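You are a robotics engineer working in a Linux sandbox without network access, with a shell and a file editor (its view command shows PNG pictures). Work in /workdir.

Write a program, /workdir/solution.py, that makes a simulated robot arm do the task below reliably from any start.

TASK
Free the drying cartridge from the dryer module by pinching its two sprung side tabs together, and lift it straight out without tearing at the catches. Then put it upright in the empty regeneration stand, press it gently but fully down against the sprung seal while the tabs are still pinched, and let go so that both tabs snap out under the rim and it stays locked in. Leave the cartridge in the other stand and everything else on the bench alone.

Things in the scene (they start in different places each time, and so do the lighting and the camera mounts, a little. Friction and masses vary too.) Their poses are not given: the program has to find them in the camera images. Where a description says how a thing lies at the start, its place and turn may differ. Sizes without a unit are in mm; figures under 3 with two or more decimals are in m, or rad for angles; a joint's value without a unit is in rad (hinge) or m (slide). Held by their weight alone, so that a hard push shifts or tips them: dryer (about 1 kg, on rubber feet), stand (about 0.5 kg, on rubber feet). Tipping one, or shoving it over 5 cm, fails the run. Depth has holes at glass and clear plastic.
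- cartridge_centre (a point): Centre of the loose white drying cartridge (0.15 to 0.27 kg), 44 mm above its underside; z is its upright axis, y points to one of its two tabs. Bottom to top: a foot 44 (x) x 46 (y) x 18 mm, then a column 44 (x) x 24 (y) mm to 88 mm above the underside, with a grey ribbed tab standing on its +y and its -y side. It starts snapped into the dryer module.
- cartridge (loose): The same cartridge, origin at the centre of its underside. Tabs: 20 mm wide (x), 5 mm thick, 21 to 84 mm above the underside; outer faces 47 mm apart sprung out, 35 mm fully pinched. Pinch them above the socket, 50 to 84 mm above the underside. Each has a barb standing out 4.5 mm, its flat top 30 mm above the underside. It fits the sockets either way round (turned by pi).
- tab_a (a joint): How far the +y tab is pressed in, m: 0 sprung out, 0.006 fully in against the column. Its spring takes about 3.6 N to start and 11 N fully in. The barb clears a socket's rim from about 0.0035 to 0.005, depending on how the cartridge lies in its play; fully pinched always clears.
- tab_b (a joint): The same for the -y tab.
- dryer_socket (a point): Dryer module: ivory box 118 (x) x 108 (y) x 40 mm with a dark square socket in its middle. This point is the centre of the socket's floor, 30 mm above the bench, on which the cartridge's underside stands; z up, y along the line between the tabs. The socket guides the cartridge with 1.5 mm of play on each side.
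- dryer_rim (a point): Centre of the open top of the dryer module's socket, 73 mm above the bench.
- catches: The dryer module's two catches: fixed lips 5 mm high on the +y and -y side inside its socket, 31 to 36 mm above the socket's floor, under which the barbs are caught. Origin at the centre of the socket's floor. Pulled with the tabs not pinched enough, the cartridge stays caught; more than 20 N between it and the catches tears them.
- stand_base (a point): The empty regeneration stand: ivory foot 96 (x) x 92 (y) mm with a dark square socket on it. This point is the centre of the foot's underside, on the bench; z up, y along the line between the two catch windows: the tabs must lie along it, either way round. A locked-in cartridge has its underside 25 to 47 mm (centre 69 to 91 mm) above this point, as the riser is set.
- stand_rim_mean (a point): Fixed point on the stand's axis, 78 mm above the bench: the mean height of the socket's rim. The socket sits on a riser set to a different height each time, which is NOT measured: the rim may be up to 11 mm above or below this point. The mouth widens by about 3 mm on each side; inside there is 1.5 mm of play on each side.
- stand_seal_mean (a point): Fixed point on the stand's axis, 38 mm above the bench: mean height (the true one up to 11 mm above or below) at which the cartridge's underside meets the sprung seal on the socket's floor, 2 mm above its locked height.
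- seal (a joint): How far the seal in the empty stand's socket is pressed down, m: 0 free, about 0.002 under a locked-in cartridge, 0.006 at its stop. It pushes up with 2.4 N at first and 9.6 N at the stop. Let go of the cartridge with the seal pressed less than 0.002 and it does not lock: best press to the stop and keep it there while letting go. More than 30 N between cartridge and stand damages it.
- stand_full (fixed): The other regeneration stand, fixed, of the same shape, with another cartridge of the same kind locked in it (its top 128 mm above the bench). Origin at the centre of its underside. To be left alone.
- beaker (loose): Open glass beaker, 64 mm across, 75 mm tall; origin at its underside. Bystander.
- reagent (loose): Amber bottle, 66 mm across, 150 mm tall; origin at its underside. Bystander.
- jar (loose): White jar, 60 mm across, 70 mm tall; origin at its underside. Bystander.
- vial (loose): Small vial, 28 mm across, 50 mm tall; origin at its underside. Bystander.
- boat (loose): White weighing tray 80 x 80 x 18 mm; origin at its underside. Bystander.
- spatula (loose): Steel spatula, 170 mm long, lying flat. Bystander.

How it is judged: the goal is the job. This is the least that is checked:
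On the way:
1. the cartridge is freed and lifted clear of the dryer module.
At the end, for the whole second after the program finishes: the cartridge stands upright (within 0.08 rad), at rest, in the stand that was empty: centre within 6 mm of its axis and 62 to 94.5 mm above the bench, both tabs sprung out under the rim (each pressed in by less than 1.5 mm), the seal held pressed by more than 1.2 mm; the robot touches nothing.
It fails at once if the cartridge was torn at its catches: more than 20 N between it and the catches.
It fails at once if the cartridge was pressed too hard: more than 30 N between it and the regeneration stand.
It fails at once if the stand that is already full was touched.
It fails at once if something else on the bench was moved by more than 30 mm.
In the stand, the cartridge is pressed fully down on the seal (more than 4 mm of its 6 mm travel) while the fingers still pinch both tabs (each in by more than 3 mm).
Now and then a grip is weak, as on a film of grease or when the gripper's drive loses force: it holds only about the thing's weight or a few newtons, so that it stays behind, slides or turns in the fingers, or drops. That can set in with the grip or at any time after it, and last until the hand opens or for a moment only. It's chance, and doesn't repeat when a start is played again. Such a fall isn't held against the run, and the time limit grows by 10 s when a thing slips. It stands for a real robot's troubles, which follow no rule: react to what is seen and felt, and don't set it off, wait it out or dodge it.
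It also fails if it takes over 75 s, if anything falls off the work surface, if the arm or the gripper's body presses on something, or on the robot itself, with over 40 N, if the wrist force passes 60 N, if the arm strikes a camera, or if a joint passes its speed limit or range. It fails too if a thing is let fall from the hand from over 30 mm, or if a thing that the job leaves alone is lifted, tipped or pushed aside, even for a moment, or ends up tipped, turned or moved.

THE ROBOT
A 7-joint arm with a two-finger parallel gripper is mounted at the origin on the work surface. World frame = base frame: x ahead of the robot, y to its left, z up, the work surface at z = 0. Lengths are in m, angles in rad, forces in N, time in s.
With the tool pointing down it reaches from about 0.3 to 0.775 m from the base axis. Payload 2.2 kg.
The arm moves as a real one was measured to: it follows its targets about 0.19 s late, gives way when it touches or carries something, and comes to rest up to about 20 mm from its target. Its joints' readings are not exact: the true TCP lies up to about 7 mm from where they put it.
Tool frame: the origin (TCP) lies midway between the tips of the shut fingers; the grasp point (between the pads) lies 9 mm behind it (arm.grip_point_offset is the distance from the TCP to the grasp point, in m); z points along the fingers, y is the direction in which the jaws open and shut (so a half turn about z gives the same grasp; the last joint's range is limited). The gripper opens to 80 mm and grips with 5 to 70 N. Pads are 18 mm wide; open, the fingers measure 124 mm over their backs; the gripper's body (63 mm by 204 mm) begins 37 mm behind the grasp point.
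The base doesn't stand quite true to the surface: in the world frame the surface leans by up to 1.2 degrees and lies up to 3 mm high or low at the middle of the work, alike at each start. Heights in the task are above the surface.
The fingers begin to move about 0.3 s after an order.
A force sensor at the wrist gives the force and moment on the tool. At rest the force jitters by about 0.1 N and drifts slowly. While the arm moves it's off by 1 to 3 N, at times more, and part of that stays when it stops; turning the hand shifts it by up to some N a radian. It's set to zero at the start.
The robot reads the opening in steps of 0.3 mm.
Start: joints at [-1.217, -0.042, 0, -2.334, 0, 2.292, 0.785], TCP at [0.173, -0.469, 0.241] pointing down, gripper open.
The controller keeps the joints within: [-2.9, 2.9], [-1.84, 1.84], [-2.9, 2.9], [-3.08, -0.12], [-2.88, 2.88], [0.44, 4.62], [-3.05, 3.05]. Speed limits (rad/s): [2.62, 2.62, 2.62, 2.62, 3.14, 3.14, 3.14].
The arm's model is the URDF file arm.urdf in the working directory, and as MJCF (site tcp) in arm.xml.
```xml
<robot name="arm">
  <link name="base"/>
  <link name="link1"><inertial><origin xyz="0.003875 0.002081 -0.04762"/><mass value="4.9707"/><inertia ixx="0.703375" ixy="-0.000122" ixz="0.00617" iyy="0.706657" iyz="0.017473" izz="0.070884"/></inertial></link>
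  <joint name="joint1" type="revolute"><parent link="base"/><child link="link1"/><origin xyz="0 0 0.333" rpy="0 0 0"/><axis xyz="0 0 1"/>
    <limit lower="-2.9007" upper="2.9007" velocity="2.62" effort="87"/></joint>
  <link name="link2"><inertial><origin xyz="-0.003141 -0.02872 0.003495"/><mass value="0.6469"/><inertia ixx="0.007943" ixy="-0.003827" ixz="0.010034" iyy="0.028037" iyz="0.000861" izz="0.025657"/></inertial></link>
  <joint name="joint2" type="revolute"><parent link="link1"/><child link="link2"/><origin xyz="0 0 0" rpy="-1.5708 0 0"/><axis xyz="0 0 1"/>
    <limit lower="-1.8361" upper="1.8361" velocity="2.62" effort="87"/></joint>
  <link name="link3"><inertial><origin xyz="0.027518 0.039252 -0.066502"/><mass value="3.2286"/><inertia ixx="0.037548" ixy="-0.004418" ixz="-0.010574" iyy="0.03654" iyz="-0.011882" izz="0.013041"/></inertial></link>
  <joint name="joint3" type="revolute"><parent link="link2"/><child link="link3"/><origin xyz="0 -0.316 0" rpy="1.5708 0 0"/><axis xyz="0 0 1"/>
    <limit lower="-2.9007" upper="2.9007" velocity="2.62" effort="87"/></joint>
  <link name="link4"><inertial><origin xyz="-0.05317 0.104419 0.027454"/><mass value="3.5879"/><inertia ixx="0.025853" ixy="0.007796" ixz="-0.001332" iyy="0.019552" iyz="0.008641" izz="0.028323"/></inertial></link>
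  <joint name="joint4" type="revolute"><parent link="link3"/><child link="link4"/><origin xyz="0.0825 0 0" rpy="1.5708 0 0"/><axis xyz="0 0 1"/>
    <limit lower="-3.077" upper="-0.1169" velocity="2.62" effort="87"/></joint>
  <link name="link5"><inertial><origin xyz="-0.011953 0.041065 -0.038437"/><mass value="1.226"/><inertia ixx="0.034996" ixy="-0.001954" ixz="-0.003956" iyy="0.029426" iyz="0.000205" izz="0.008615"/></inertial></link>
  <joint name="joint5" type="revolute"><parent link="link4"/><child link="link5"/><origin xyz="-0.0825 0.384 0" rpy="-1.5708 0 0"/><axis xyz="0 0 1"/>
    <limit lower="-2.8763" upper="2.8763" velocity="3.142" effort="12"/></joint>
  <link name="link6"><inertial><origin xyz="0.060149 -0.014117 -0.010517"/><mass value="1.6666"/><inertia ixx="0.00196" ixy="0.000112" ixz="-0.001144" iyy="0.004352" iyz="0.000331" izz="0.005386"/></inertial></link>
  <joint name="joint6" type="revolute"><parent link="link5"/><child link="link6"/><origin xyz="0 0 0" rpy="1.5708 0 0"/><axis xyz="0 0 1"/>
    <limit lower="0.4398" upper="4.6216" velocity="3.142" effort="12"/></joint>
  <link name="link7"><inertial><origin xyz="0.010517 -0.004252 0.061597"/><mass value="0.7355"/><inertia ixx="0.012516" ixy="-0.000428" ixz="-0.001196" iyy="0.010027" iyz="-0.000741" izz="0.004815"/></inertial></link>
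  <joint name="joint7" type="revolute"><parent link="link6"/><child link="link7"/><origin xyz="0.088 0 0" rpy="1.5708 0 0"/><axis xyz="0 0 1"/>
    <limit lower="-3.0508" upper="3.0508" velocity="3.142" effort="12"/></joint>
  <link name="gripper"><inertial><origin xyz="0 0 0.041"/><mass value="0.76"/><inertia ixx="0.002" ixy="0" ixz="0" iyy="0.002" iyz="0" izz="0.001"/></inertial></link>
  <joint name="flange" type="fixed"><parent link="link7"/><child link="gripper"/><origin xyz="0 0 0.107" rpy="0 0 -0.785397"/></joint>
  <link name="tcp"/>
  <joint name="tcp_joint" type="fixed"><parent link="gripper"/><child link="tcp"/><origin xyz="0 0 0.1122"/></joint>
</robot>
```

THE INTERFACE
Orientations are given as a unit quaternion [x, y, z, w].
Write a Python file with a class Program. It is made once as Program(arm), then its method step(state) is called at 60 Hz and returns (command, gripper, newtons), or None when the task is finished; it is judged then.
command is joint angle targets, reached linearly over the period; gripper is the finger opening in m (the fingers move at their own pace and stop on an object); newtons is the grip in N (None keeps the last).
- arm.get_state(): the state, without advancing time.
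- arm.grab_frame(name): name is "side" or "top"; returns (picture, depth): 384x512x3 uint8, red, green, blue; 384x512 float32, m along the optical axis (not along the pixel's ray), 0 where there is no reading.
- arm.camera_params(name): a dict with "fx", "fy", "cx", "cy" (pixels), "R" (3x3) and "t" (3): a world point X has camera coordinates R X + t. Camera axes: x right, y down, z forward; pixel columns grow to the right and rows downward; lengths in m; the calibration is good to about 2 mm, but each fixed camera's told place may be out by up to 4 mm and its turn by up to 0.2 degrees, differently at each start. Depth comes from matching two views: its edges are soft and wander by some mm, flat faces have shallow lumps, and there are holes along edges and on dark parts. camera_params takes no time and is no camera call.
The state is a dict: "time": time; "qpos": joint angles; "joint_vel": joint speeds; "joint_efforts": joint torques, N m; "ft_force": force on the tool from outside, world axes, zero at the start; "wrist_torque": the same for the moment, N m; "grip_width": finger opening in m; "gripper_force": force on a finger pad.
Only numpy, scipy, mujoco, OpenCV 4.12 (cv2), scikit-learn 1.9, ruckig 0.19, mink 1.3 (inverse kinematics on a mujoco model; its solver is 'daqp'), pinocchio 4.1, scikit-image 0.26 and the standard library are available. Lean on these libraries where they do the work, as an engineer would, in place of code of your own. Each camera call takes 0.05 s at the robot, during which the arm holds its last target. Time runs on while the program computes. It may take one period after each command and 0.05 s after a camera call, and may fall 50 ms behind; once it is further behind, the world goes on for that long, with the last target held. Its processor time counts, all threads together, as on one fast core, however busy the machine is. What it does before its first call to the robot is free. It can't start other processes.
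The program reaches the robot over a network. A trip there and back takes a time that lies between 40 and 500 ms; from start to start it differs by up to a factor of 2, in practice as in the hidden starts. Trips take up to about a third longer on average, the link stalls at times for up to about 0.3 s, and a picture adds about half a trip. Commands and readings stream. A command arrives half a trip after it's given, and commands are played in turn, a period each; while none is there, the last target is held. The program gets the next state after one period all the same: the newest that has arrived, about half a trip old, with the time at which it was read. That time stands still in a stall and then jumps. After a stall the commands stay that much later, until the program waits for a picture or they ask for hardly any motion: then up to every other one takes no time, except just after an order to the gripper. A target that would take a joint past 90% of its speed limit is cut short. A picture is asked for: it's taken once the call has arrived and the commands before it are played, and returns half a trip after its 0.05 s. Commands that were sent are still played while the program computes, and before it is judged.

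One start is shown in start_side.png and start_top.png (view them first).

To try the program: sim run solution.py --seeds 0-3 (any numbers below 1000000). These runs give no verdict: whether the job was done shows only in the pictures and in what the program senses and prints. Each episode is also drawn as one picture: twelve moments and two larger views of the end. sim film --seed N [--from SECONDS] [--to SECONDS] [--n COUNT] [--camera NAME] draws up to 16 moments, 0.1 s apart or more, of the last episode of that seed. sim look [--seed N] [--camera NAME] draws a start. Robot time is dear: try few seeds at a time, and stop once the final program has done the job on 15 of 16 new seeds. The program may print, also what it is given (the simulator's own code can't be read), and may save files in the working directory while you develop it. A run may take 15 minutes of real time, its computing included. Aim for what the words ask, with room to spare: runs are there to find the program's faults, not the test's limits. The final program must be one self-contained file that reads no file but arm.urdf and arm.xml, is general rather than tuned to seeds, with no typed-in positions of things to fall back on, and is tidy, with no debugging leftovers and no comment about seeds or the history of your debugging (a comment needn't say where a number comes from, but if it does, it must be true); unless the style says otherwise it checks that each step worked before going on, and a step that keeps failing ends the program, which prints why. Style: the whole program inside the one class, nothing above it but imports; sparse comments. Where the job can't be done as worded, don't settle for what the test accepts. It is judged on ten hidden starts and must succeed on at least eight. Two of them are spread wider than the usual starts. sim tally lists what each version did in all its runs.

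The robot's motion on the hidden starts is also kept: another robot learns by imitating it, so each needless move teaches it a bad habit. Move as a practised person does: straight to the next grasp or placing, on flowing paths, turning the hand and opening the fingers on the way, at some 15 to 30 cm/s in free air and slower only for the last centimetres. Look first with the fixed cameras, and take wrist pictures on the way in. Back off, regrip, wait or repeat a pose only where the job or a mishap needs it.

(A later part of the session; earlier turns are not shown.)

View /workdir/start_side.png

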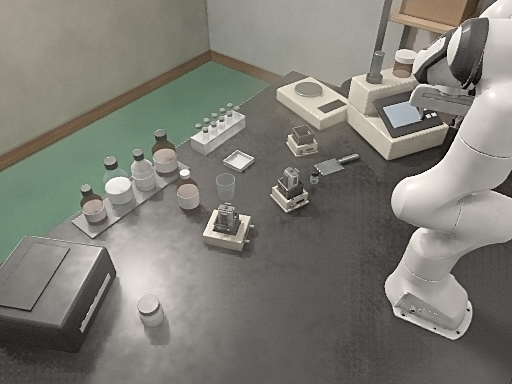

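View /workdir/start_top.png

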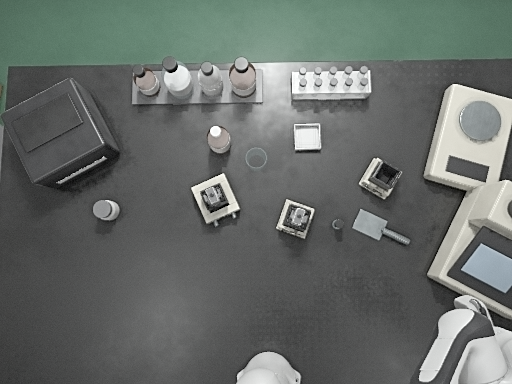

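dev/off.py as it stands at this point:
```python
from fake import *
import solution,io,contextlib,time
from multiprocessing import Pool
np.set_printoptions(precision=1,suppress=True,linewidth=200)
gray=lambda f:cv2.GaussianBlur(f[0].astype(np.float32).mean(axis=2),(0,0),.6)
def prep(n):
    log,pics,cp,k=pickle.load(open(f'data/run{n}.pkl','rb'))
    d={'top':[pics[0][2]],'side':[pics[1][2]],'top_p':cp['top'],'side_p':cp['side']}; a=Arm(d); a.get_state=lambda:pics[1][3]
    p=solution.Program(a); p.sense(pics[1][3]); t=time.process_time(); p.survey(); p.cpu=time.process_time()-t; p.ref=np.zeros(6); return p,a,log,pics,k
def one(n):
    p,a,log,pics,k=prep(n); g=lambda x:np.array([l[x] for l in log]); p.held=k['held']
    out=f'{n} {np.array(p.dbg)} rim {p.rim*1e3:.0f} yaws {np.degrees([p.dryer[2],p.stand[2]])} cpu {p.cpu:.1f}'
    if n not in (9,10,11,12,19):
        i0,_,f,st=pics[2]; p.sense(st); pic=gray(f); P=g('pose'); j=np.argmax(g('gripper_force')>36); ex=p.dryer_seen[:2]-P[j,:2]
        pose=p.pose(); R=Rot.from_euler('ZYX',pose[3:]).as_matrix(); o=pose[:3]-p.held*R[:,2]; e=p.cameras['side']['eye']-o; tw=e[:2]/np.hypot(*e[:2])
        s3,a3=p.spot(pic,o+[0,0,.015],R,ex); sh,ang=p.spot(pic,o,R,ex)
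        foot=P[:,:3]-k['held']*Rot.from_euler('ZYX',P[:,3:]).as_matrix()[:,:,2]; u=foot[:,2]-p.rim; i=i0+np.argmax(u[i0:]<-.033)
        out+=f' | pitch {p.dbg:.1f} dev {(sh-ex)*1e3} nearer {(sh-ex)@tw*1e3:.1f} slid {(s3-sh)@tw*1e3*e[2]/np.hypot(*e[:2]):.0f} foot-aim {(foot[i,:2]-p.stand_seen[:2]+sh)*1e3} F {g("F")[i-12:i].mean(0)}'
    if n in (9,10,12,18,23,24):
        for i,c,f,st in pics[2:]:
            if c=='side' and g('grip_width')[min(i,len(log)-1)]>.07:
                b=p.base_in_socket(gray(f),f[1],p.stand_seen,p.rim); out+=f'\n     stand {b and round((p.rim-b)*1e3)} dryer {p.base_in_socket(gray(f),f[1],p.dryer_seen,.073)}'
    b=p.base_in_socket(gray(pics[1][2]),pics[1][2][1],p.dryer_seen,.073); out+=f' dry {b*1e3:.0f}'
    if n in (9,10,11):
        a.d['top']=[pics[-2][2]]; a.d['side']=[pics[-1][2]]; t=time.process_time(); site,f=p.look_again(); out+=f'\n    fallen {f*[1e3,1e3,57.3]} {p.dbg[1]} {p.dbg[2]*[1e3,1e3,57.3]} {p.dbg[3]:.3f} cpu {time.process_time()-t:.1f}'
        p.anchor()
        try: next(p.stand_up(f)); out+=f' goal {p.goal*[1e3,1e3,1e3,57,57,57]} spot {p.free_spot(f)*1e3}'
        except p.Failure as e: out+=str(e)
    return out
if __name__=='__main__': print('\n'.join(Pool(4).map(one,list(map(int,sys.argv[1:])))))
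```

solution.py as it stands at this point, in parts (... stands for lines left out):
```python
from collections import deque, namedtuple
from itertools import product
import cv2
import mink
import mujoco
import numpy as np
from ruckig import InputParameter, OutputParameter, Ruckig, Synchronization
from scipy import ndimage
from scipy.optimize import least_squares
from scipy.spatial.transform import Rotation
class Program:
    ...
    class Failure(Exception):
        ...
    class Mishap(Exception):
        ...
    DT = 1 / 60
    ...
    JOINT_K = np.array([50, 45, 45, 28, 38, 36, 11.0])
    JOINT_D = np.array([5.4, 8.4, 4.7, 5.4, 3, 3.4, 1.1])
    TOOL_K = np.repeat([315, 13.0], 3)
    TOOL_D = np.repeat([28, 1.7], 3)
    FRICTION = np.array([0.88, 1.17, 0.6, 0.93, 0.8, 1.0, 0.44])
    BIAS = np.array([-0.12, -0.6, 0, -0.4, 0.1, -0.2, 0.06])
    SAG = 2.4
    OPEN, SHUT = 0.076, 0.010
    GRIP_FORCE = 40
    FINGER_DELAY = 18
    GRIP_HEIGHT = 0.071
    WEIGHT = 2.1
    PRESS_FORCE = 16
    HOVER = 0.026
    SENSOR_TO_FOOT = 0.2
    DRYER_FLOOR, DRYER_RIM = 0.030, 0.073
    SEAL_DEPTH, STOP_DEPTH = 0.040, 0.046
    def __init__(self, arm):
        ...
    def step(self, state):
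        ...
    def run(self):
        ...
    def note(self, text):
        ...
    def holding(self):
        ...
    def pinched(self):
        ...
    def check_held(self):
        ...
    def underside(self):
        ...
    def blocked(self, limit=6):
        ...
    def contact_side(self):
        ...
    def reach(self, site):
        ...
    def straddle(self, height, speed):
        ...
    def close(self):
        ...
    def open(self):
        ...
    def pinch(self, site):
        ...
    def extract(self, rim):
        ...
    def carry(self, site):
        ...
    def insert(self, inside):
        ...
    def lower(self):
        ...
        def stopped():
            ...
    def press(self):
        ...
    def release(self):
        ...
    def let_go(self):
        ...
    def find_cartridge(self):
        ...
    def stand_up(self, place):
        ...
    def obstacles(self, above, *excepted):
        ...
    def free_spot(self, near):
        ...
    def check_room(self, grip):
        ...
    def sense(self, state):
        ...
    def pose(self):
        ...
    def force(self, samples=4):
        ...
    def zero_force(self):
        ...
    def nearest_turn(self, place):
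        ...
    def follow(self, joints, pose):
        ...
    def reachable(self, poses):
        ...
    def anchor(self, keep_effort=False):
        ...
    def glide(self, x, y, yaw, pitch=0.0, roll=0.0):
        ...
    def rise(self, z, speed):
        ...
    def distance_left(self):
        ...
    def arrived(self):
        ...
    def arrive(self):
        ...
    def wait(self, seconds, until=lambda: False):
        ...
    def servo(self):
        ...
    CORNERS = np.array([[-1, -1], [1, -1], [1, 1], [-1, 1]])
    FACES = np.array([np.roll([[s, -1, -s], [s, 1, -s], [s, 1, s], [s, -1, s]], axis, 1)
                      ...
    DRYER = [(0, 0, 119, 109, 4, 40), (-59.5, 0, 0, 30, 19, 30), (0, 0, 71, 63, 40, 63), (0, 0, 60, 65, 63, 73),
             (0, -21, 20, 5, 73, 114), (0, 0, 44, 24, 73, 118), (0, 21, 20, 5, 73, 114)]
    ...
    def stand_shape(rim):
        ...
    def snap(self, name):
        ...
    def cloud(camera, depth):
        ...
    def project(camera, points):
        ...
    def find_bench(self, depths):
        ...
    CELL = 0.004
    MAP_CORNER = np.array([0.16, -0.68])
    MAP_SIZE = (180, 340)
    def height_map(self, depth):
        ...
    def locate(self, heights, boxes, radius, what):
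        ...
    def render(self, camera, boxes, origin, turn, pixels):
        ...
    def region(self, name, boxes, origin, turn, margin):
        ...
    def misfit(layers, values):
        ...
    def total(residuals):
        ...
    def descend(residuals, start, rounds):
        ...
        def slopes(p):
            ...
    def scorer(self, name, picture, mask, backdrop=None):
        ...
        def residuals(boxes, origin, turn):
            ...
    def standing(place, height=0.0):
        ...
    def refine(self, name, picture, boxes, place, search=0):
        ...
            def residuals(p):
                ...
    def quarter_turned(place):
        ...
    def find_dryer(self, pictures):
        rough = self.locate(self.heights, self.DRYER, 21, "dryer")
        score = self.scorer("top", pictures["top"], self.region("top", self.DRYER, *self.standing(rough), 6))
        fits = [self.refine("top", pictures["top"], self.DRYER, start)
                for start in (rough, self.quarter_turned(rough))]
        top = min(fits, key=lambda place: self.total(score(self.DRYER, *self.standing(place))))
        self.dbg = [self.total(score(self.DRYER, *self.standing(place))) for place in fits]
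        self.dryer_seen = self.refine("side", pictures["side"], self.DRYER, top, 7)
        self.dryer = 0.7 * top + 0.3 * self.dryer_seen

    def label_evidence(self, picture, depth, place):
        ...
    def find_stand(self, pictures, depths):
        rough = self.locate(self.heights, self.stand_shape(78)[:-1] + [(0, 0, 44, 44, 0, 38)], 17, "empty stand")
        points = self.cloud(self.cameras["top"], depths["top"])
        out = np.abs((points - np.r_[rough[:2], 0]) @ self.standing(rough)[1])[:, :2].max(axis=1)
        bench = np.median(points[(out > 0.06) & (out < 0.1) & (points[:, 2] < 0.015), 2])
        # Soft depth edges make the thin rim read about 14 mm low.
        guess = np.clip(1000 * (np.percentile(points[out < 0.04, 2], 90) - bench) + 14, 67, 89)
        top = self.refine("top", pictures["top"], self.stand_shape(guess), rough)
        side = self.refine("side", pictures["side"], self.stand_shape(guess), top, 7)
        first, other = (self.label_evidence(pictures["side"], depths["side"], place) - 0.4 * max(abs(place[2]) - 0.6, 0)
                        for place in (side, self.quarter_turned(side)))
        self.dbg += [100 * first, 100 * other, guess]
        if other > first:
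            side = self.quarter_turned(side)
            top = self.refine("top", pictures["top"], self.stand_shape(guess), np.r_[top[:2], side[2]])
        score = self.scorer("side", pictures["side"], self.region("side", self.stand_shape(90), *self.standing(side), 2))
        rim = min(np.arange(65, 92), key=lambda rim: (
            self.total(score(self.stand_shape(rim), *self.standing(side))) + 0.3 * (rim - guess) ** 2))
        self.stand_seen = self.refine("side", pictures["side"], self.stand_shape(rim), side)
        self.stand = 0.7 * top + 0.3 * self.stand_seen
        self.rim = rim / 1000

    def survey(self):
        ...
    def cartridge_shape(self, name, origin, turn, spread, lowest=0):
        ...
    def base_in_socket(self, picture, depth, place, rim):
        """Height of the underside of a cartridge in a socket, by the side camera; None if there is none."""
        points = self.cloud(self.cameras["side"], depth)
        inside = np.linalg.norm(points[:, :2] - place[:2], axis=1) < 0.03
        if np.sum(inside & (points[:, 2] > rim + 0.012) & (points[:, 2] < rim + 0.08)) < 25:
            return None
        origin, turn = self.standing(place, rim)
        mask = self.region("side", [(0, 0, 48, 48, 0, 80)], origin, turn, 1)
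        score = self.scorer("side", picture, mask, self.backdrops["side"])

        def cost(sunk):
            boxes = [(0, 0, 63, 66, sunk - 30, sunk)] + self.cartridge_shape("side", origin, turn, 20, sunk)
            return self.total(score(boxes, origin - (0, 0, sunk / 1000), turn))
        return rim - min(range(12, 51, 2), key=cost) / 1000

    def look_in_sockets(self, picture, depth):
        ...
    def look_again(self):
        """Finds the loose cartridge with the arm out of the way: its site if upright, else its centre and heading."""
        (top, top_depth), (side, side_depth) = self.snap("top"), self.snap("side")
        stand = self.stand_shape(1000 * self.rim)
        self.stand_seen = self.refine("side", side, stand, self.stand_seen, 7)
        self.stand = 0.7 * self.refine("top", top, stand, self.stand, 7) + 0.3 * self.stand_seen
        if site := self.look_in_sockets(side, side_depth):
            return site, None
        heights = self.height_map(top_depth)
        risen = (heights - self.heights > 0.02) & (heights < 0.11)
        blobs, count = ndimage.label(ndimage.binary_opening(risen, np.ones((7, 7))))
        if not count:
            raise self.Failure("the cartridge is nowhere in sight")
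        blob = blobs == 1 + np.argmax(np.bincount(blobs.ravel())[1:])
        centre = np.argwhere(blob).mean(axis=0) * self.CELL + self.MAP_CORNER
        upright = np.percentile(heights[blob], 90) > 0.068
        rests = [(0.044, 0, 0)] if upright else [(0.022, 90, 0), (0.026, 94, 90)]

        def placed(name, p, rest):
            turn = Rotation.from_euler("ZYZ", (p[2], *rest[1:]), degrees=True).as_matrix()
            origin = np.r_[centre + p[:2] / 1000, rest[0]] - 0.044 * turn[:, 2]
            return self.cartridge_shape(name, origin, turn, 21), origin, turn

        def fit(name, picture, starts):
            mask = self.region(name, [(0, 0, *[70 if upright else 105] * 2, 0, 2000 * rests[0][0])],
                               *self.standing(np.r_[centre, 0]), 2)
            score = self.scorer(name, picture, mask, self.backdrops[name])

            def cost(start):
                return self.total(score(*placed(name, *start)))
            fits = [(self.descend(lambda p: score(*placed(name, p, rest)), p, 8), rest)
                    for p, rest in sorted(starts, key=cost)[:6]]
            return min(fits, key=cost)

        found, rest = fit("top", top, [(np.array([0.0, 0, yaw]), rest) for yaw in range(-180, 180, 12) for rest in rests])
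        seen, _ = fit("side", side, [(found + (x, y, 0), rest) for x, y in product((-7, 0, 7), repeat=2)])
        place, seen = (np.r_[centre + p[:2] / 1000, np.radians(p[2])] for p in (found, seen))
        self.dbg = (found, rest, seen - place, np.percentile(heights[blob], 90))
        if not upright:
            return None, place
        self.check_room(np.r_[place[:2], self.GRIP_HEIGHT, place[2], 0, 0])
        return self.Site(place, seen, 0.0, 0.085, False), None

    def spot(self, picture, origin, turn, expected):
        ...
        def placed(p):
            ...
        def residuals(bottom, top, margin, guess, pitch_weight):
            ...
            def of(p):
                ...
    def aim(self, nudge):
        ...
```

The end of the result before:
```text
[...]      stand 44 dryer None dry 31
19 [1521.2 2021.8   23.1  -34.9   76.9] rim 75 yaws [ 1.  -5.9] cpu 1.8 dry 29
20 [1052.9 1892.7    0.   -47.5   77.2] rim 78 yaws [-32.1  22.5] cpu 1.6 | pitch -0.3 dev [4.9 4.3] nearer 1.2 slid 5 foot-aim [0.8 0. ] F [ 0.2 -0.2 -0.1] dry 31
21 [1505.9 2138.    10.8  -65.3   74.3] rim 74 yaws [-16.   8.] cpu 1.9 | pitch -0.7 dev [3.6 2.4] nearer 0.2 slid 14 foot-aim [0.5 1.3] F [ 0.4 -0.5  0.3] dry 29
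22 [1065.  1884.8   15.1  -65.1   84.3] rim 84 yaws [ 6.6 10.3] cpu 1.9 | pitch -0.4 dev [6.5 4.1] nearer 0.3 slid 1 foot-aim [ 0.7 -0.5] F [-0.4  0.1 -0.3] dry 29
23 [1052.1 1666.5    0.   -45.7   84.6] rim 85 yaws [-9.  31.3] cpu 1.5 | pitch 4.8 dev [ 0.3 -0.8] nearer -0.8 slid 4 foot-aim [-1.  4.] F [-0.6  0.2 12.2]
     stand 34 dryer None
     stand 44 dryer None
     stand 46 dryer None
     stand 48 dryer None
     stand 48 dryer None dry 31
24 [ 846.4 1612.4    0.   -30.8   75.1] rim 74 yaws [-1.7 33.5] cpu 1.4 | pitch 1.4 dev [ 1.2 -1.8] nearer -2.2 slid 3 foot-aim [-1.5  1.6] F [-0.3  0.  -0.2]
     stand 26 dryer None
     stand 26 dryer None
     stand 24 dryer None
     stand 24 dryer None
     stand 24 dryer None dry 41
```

```bash
cd /workdir; python - <<'E'
s=open('solution.py').read()
a=s.index("        def fit(name, picture, starts):"); b=s.index("        place, seen = (np.r_[centre")
s=s[:a]+'''        scores = {}
        for name, picture in (("top", top), ("side", side)):
            mask = self.region(name, [(0, 0, 105, 105, 0, 90 if upright else 50)], *self.standing([*centre, 0]), 1)
            scores[name] = self.scorer(name, picture, mask, self.backdrops[name])

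        def fit(name, rest, starts):
            def residuals(p):
                return scores[name](*placed(name, p, rest))
            best = self.descend(residuals, min(starts, key=lambda p: self.total(residuals(p))), 8)
            return best, self.total(residuals(best))

        fits = []
        for rest, quarter in product(rests, range(-180, 180, 90)):
            found, cost = fit("top", rest, [np.array([0.0, 0, quarter + yaw]) for yaw in range(0, 90, 15)])
            fits.append((cost, rest, found))
        both = []
        for cost, rest, found in sorted(fits, key=lambda entry: entry[0])[:4]:
            seen, side_cost = fit("side", rest, [found + np.r_[1000 * self.side_offset, 0]])
            both.append((cost + side_cost, found, seen))
        _, found, seen = min(both, key=lambda entry: entry[0])
        self.dbg = [(round(c), f.round(1), (g - f).round(1)) for c, f, g in both]
'''+s[b:]
s=s.replace("        self.dbg = (found, rest, seen - place, np.percentile(heights[blob], 90))\n","")
s=s.replace("        self.dryer = 0.7 * top + 0.3 * self.dryer_seen\n","        self.dryer = 0.7 * top + 0.3 * self.dryer_seen\n        self.side_offset = (self.dryer_seen - top)[:2]\n")
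s=s.replace("self.stand_shape(guess), top, 7)","self.stand_shape(guess), top + np.r_[self.side_offset, 0])")
s=s.replace("        self.stand = 0.7 * top + 0.3 * self.stand_seen\n","        self.stand = 0.7 * top + 0.3 * self.stand_seen\n        self.dbg = [*1000 * ((self.stand_seen - top)[:2] - self.side_offset), np.degrees(self.stand_seen[2] - top[2])]\n")
s=s.replace("        return rim - min(range(12, 51, 2)","        self.dbg2 = [round(cost(k)) for k in range(12, 51, 4)]\n        return rim - min(range(12, 51, 2)")
open('solution.py','w').write(s)
o=open('dev/off.py').read()
o=o.replace("{p.dbg[1]} {p.dbg[2]*[1e3,1e3,57.3]} {p.dbg[3]:.3f}","{p.dbg}").replace("dry {b*1e3:.0f}'","dry {b*1e3:.0f} {p.dbg2 if b>.034 else \"\"}'")
open('dev/off.py','w').write(o)
E
export OMP_NUM_THREADS=1 OPENBLAS_NUM_THREADS=1; python dev/off.py $(seq 1 24) | grep -v "^     stand.*None$"
cat > dev/reach.py <<'E'
from off import *
p,a,log,pics,k=prep(10); p.anchor(); p.check_room=lambda g:None
for x,y in ((.37,0),(.46,.14),(.52,-.15),(.6,.15),(.62,-.25)):
    r=[]; t=time.process_time()
    for h in range(-180,180,30):
        p.anchor()
        try: next(p.stand_up(np.array([x,y,np.radians(h)]))); r.append(round(np.degrees(p.goal[3])))
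        except p.Failure: r.append(None)
    print(x,y,r,p.free_spot(np.array([x,y]))*1e3,(time.process_time()-t)/12)
E
python dev/reach.py
```

```text
1 [0.8 1.9 0. ] rim 82 yaws [5.8 0.6] cpu 1.6 | pitch -0.5 dev [5.1 0.5] nearer -2.2 slid 14 foot-aim [0.7 1.3] F [ 1.  -1.5  0.7] dry 29 
2 [ 1.4 -0.5  0.3] rim 75 yaws [31.   2.6] cpu 1.6 | pitch 0.1 dev [1.6 4.5] nearer 2.8 slid 15 foot-aim [-0.   1.1] F [-0.2 -0.2 -0.2] dry 31 
3 [0.5 0.9 0.1] rim 78 yaws [-33.5 -34.1] cpu 1.7 | pitch -1.0 dev [2.3 7.4] nearer 4.8 slid 15 foot-aim [0.  1.8] F [ 0.2  0.1 -0.5] dry 31 
4 [ 2.2 -0.2  0.1] rim 82 yaws [-27.8 -24. ] cpu 1.6 | pitch -0.7 dev [6.1 4.6] nearer 1.2 slid 15 foot-aim [-0.7  1.4] F [0.2 0.2 0.1] dry 31 
5 [ 2.1  0.1 -0.3] rim 87 yaws [-28.9  -0.7] cpu 1.9 | pitch -0.3 dev [3.6 3.9] nearer 1.5 slid 15 foot-aim [0.1 1. ] F [-0.4 -1.1  1.5] dry 31 
6 [3.6 2.3 0.6] rim 78 yaws [-14.5 -18.2] cpu 2.0 | pitch -0.3 dev [5.3 5. ] nearer 1.5 slid 15 foot-aim [-0.3  1.6] F [-0.6 -0.3 -0.2] dry 31 
7 [-1.2 -2.3  0.9] rim 71 yaws [-8.5 24.6] cpu 1.4 | pitch -0.1 dev [4.1 2.6] nearer 0.2 slid 14 foot-aim [ 3.1 -2.1] F [-0.   0.3  0.5] dry 31 
8 [ 1.3 -1.6 -0.2] rim 85 yaws [-18.5 -14.9] cpu 1.4 | pitch -1.3 dev [4.4 0.8] nearer -1.9 slid 14 foot-aim [-0.6 -2.4] F [-0.   0.3 -0.6] dry 31 
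9 [2.9 1.9 0.7] rim 81 yaws [ 19.3 -29.8] cpu 1.3
     stand None dryer None dry 31 
    fallen [694.2  93.3  -4.3] [(485, array([ 0.6, -3.2, -4.3]), array([-7.4,  6.5,  0.5])), (569, array([ 0.5, -1.4, -2.9]), array([-7.3,  4.8, -0.7])), (805, array([ 0.7, -2.4, -5.8]), array([-11.2,   9.2,   1.5])), (957, array([   0.6,   -1.3, -183.8]), array([-8. ,  6.6,  0.3]))] cpu 1.6the fallen cartridge is out of reach
10 [ 0.4 -0.5  0.8] rim 80 yaws [-32.3   1. ] cpu 1.7
     stand None dryer None dry 31 
    fallen [460.2 144.8 136.9] [(569, array([  4.5,  -5.2, 136.9]), array([ 8.9, -3.2,  0.1])), (793, array([  3.3,  -2.9, 135.8]), array([14. , -7.7,  1.6])), (1170, array([  3.5,  -3.9, -42.4]), array([ 7.8, -3. , -0.5])), (1251, array([  4.6,  -4.3, -43.3]), array([5.3, 1.3, 1.8]))] cpu 1.5 goal [445.7 158.5 210.  136.1  44.8   0. ] spot [324. 236.]
11 [ 2.2 -0.1  0.2] rim 81 yaws [ 20.  -16.3] cpu 1.8 dry 29 
    fallen [ 384.3   14.3 -172.9] [(544, array([  16.3,    2.3, -172.9]), array([-1. , -1.9, -0.1])), (951, array([3.2, 0.7, 7.1]), array([-3.3, -2.3,  0.2])), (1048, array([3.2, 0.1, 3. ]), array([-2.1, -1.5,  4.1])), (874, array([ 11.3,   2.8, 179.6]), array([ 4.1, -2.4,  7.4]))] cpu 1.7the fallen cartridge is out of reach
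12 [ 1.6 -1.   0.5] rim 83 yaws [-24.3 -11.2] cpu 1.7
     stand 24 dryer None dry 31 
13 [1.9 1.2 0.1] rim 70 yaws [-28.   11.9] cpu 1.7 | pitch 0.1 dev [5.9 4.2] nearer 0.2 slid 13 foot-aim [0.1 0.4] F [-0.1 -0.2 -0. ] dry 31 
14 [ 2.3 -0.4  0.1] rim 69 yaws [ 10.6 -30.9] cpu 1.7 | pitch 0.9 dev [ 0.9 -1.3] nearer -1.6 slid 14 foot-aim [ 0.3 -0.1] F [ 0.5 -0.2 -0.5] dry 29 
15 [ 1.6  0.8 -0.1] rim 68 yaws [  1.8 -15.4] cpu 1.7 | pitch -0.3 dev [5.  2.5] nearer -0.3 slid 14 foot-aim [ 0.5 -0.6] F [-0.8 -1.1  1.7] dry 29 
16 [2.5 0.9 0.2] rim 82 yaws [-26.7 -10.4] cpu 1.9 | pitch -2.6 dev [2.9 6. ] nearer 3.1 slid 15 foot-aim [ 0.9 -0.9] F [ 0.2  0.  -0.4] dry 31 
17 [ 1.4 -0.7  0.8] rim 85 yaws [ 14.5 -10.8] cpu 1.4 | pitch 1.4 dev [1.6 1.2] nearer 0.1 slid 14 foot-aim [-0.3  0.3] F [-0.2  0.4 -0.4] dry 29 
18 [0.5 1.8 0.3] rim 73 yaws [-12.  -21.9] cpu 1.7 | pitch 0.6 dev [ 2.5 -0. ] nearer -1.6 slid 14 foot-aim [1.1 0.4] F [ 0.  -0.   0.1]
     stand 44 dryer None dry 31 
19 [ 6.  -3.9  0.3] rim 75 yaws [ 1.  -5.9] cpu 1.9 dry 29 
20 [ 1.1 -2.1  0.2] rim 78 yaws [-32.1  22.5] cpu 1.8 | pitch -0.3 dev [4.9 4.3] nearer 1.2 slid 5 foot-aim [ 0.7 -0.1] F [ 0.2 -0.2 -0.1] dry 31 
21 [ 0.1 -0.   0.2] rim 76 yaws [-16.   8.] cpu 1.9 | pitch -0.7 dev [3.6 2.4] nearer 0.2 slid 14 foot-aim [0.7 1. ] F [ 0.5 -0.2  0.2] dry 29 
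22 [-1.5 -4.  -0.1] rim 84 yaws [ 6.6 10.3] cpu 1.8 | pitch -0.4 dev [6.5 4.1] nearer 0.3 slid 1 foot-aim [ 0.8 -1. ] F [-0.4  0.1 -0.3] dry 29 
23 [ 0.7 -2.9  3.8] rim 85 yaws [-9.  32.3] cpu 1.7 | pitch 4.8 dev [ 0.3 -0.8] nearer -0.8 slid 4 foot-aim [-2.1  2. ] F [-0.6  0.2 12.2]
     stand 46 dryer None dry 31 
24 [ 1.  -2.2 -0.7] rim 74 yaws [-1.7 33.5] cpu 1.1 | pitch 1.4 dev [ 1.2 -1.8] nearer -2.2 slid 3 foot-aim [-1.5  1.6] F [-0.3  0.  -0.2]
     stand 24 dryer None dry 41 [407, 376, 366, 353, 340, 326, 331, 331, 355, 386]
0.37 0 [None, None, 60, 90, 120, None, None, None, 60, 90, 120, None] [324. 236.] 0.4410267526666667
0.46 0.14 [None, None, 60, 90, 120, 150, None, None, 60, 90, 120, 150] [324. 236.] 0.37337332749999996
0.52 -0.15 [None, 30, 60, 90, 120, None, None, 30, 60, 90, 120, None] [324. 236.] 0.35854424891666675
0.6 0.15 [None, None, 60, 90, 120, None, None, None, None, 90, 120, 150] [324. 236.] 0.4507239825833335
0.62 -0.25 [None, 30, 60, 90, None, None, None, None, 60, 90, 120, None] [324. 236.] 0.44446080399999993
```

```bash
cd /workdir; cat > dev/reach2.py <<'E'
from off import *
import mink
np.set_printoptions(precision=2)
p,a,log,pics,k=prep(10); p.anchor()
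def test(poses):
    j=mink.Configuration(p.model,p.plan.q); mx=0
    for k,(s,e) in enumerate(zip([p.ref]+poses,poses)):
        n=2+int(np.abs((e-s)*(4,4,4,1,1,1)).max()/.04)
        for i,pose in enumerate(np.linspace(s,e,n)):
            v,err=p.follow(j,pose); mx=max(mx,abs(v).max()/60)
            if err>.004 or mx>.085: return f'seg {k} {i}/{n} err {err:.4f} step {mx:.3f} j{abs(v).argmax()+1} {j.q}'
    return f'ok {mx:.3f}'
for yaw,lean in ((0,.785),(0,-.785),(.5,-.785),(-.5,.785),(-.8,.785),(-.8,-.785)):
    g=np.r_[.46,.14,.025,yaw,lean,0]; print(yaw,lean,test([np.r_[g[:2],z,g[3:]] for z in (.21,.025,.21)]))
    for spot in ((.324,.236),(.42,.26)):
      for tw in (0,-1.2,1.8):
        d=np.r_[spot,.064,yaw+tw,-lean,0]; print('    ',spot,tw,test([np.r_[q[:2],z,q[3:]] for q in (g,d) for z in (.21,q[2],.21)]))
E
python dev/reach2.py
```

```text
0 0.785 ok 0.045
     (0.324, 0.236) 0 seg 3 29/41 err 0.0034 step 0.093 j5 [ 0.51 -0.27  0.01 -2.8  -0.48  2.78  1.73]
     (0.324, 0.236) -1.2 seg 3 21/41 err 0.0025 step 0.086 j7 [ 0.45 -0.15  0.01 -2.58 -0.04  2.43  1.91]
     (0.324, 0.236) 1.8 seg 3 30/47 err 0.0021 step 0.091 j7 [ 0.47 -0.23  0.01 -2.71  0.32  2.63 -0.18]
     (0.42, 0.26) 0 seg 3 29/41 err 0.0035 step 0.089 j5 [ 0.47 -0.07  0.01 -2.59 -0.45  2.79  1.66]
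     (0.42, 0.26) -1.2 seg 3 22/41 err 0.0023 step 0.086 j7 [ 0.45 -0.01  0.01 -2.42 -0.1   2.43  1.97]
     (0.42, 0.26) 1.8 seg 3 29/47 err 0.0021 step 0.086 j7 [ 0.43 -0.04  0.01 -2.5   0.25  2.59 -0.11]
0 -0.785 seg 0 29/62 err 0.0050 step 0.085 j5 [-0.49 -0.55 -0.06 -3.02 -0.21  2.81  1.07]
     (0.324, 0.236) 0 seg 0 29/62 err 0.0050 step 0.085 j5 [-0.49 -0.55 -0.06 -3.02 -0.21  2.81  1.07]
     (0.324, 0.236) -1.2 seg 0 29/62 err 0.0050 step 0.085 j5 [-0.49 -0.55 -0.06 -3.02 -0.21  2.81  1.07]
     (0.324, 0.236) 1.8 seg 0 29/62 err 0.0050 step 0.085 j5 [-0.49 -0.55 -0.06 -3.02 -0.21  2.81  1.07]
     (0.42, 0.26) 0 seg 0 29/62 err 0.0050 step 0.085 j5 [-0.49 -0.55 -0.06 -3.02 -0.21  2.81  1.07]
     (0.42, 0.26) -1.2 seg 0 29/62 err 0.0050 step 0.085 j5 [-0.49 -0.55 -0.06 -3.02 -0.21  2.81  1.07]
     (0.42, 0.26) 1.8 seg 0 29/62 err 0.0050 step 0.085 j5 [-0.49 -0.55 -0.06 -3.02 -0.21  2.81  1.07]
0.5 -0.785 seg 0 29/62 err 0.0045 step 0.068 j5 [-0.56 -0.55  0.06 -3.02  0.2   2.81  0.5 ]
     (0.324, 0.236) 0 seg 0 29/62 err 0.0045 step 0.068 j5 [-0.56 -0.55  0.06 -3.02  0.2   2.81  0.5 ]
     (0.324, 0.236) -1.2 seg 0 29/62 err 0.0045 step 0.068 j5 [-0.56 -0.55  0.06 -3.02  0.2   2.81  0.5 ]
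     (0.324, 0.236) 1.8 seg 0 29/62 err 0.0045 step 0.068 j5 [-0.56 -0.55  0.06 -3.02  0.2   2.81  0.5 ]
     (0.42, 0.26) 0 seg 0 29/62 err 0.0045 step 0.068 j5 [-0.56 -0.55  0.06 -3.02  0.2   2.81  0.5 ]
     (0.42, 0.26) -1.2 seg 0 29/62 err 0.0045 step 0.068 j5 [-0.56 -0.55  0.06 -3.02  0.2   2.81  0.5 ]
     (0.42, 0.26) 1.8 seg 0 29/62 err 0.0045 step 0.068 j5 [-0.56 -0.55  0.06 -3.02  0.2   2.81  0.5 ]
-0.5 0.785 ok 0.036
     (0.324, 0.236) 0 seg 3 40/41 err 0.0038 step 0.118 j3 [ 0.72 -0.24  0.13 -2.73 -1.11  2.32  2.99]
     (0.324, 0.236) -1.2 seg 3 18/41 err 0.0023 step 0.086 j7 [ 0.4  -0.12  0.01 -2.54  0.12  2.39  2.14]
     (0.324, 0.236) 1.8 seg 3 32/47 err 0.0030 step 0.086 j7 [ 0.51 -0.26  0.01 -2.8   0.23  2.81  0.35]
     (0.42, 0.26) 0 seg 4 3/16 err 0.0110 step 0.074 j3 [ 0.77  0.06 -0.06 -2.46 -1.24  2.38  2.99]
     (0.42, 0.26) -1.2 seg 3 19/41 err 0.0021 step 0.085 j7 [ 0.4   0.    0.01 -2.4   0.06  2.38  2.22]
     (0.42, 0.26) 1.8 seg 3 32/47 err 0.0031 step 0.092 j7 [ 0.47 -0.07  0.01 -2.59  0.25  2.79  0.3 ]
-0.8 0.785 ok 0.028
     (0.324, 0.236) 0 seg 3 37/41 err 0.0028 step 0.111 j3 [ 0.69 -0.17  0.12 -2.62 -0.83  2.21  2.99]
     (0.324, 0.236) -1.2 seg 3 16/41 err 0.0023 step 0.088 j7 [ 0.37 -0.11  0.01 -2.54  0.24  2.41  2.26]
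     (0.324, 0.236) 1.8 seg 3 36/47 err 0.0052 step 0.113 j7 [ 0.57 -0.29  0.01 -2.91  0.19  3.05  0.57]
     (0.42, 0.26) 0 seg 3 40/41 err 0.0130 step 0.209 j1 [ 1.    0.08 -0.24 -2.34 -0.95  2.14  2.99]
     (0.42, 0.26) -1.2 seg 3 17/41 err 0.0021 step 0.087 j7 [ 0.37 -0.    0.01 -2.41  0.18  2.4   2.34]
     (0.42, 0.26) 1.8 seg 3 35/47 err 0.0044 step 0.103 j7 [ 0.5  -0.07  0.01 -2.66  0.16  2.98  0.58]
-0.8 -0.785 seg 1 2/20 err 0.0099 step 0.062 j2 [ 0.46  0.02  0.01 -2.49 -1.19  2.34  2.99]
     (0.324, 0.236) 0 seg 1 2/20 err 0.0099 step 0.062 j2 [ 0.46  0.02  0.01 -2.49 -1.19  2.34  2.99]
     (0.324, 0.236) -1.2 seg 1 2/20 err 0.0099 step 0.062 j2 [ 0.46  0.02  0.01 -2.49 -1.19  2.34  2.99]
     (0.324, 0.236) 1.8 seg 1 2/20 err 0.0099 step 0.062 j2 [ 0.46  0.02  0.01 -2.49 -1.19  2.34  2.99]
     (0.42, 0.26) 0 seg 1 2/20 err 0.0099 step 0.062 j2 [ 0.46  0.02  0.01 -2.49 -1.19  2.34  2.99]
     (0.42, 0.26) -1.2 seg 1 2/20 err 0.0099 step 0.062 j2 [ 0.46  0.02  0.01 -2.49 -1.19  2.34  2.99]
     (0.42, 0.26) 1.8 seg 1 2/20 err 0.0099 step 0.062 j2 [ 0.46  0.02  0.01 -2.49 -1.19  2.34  2.99]
```

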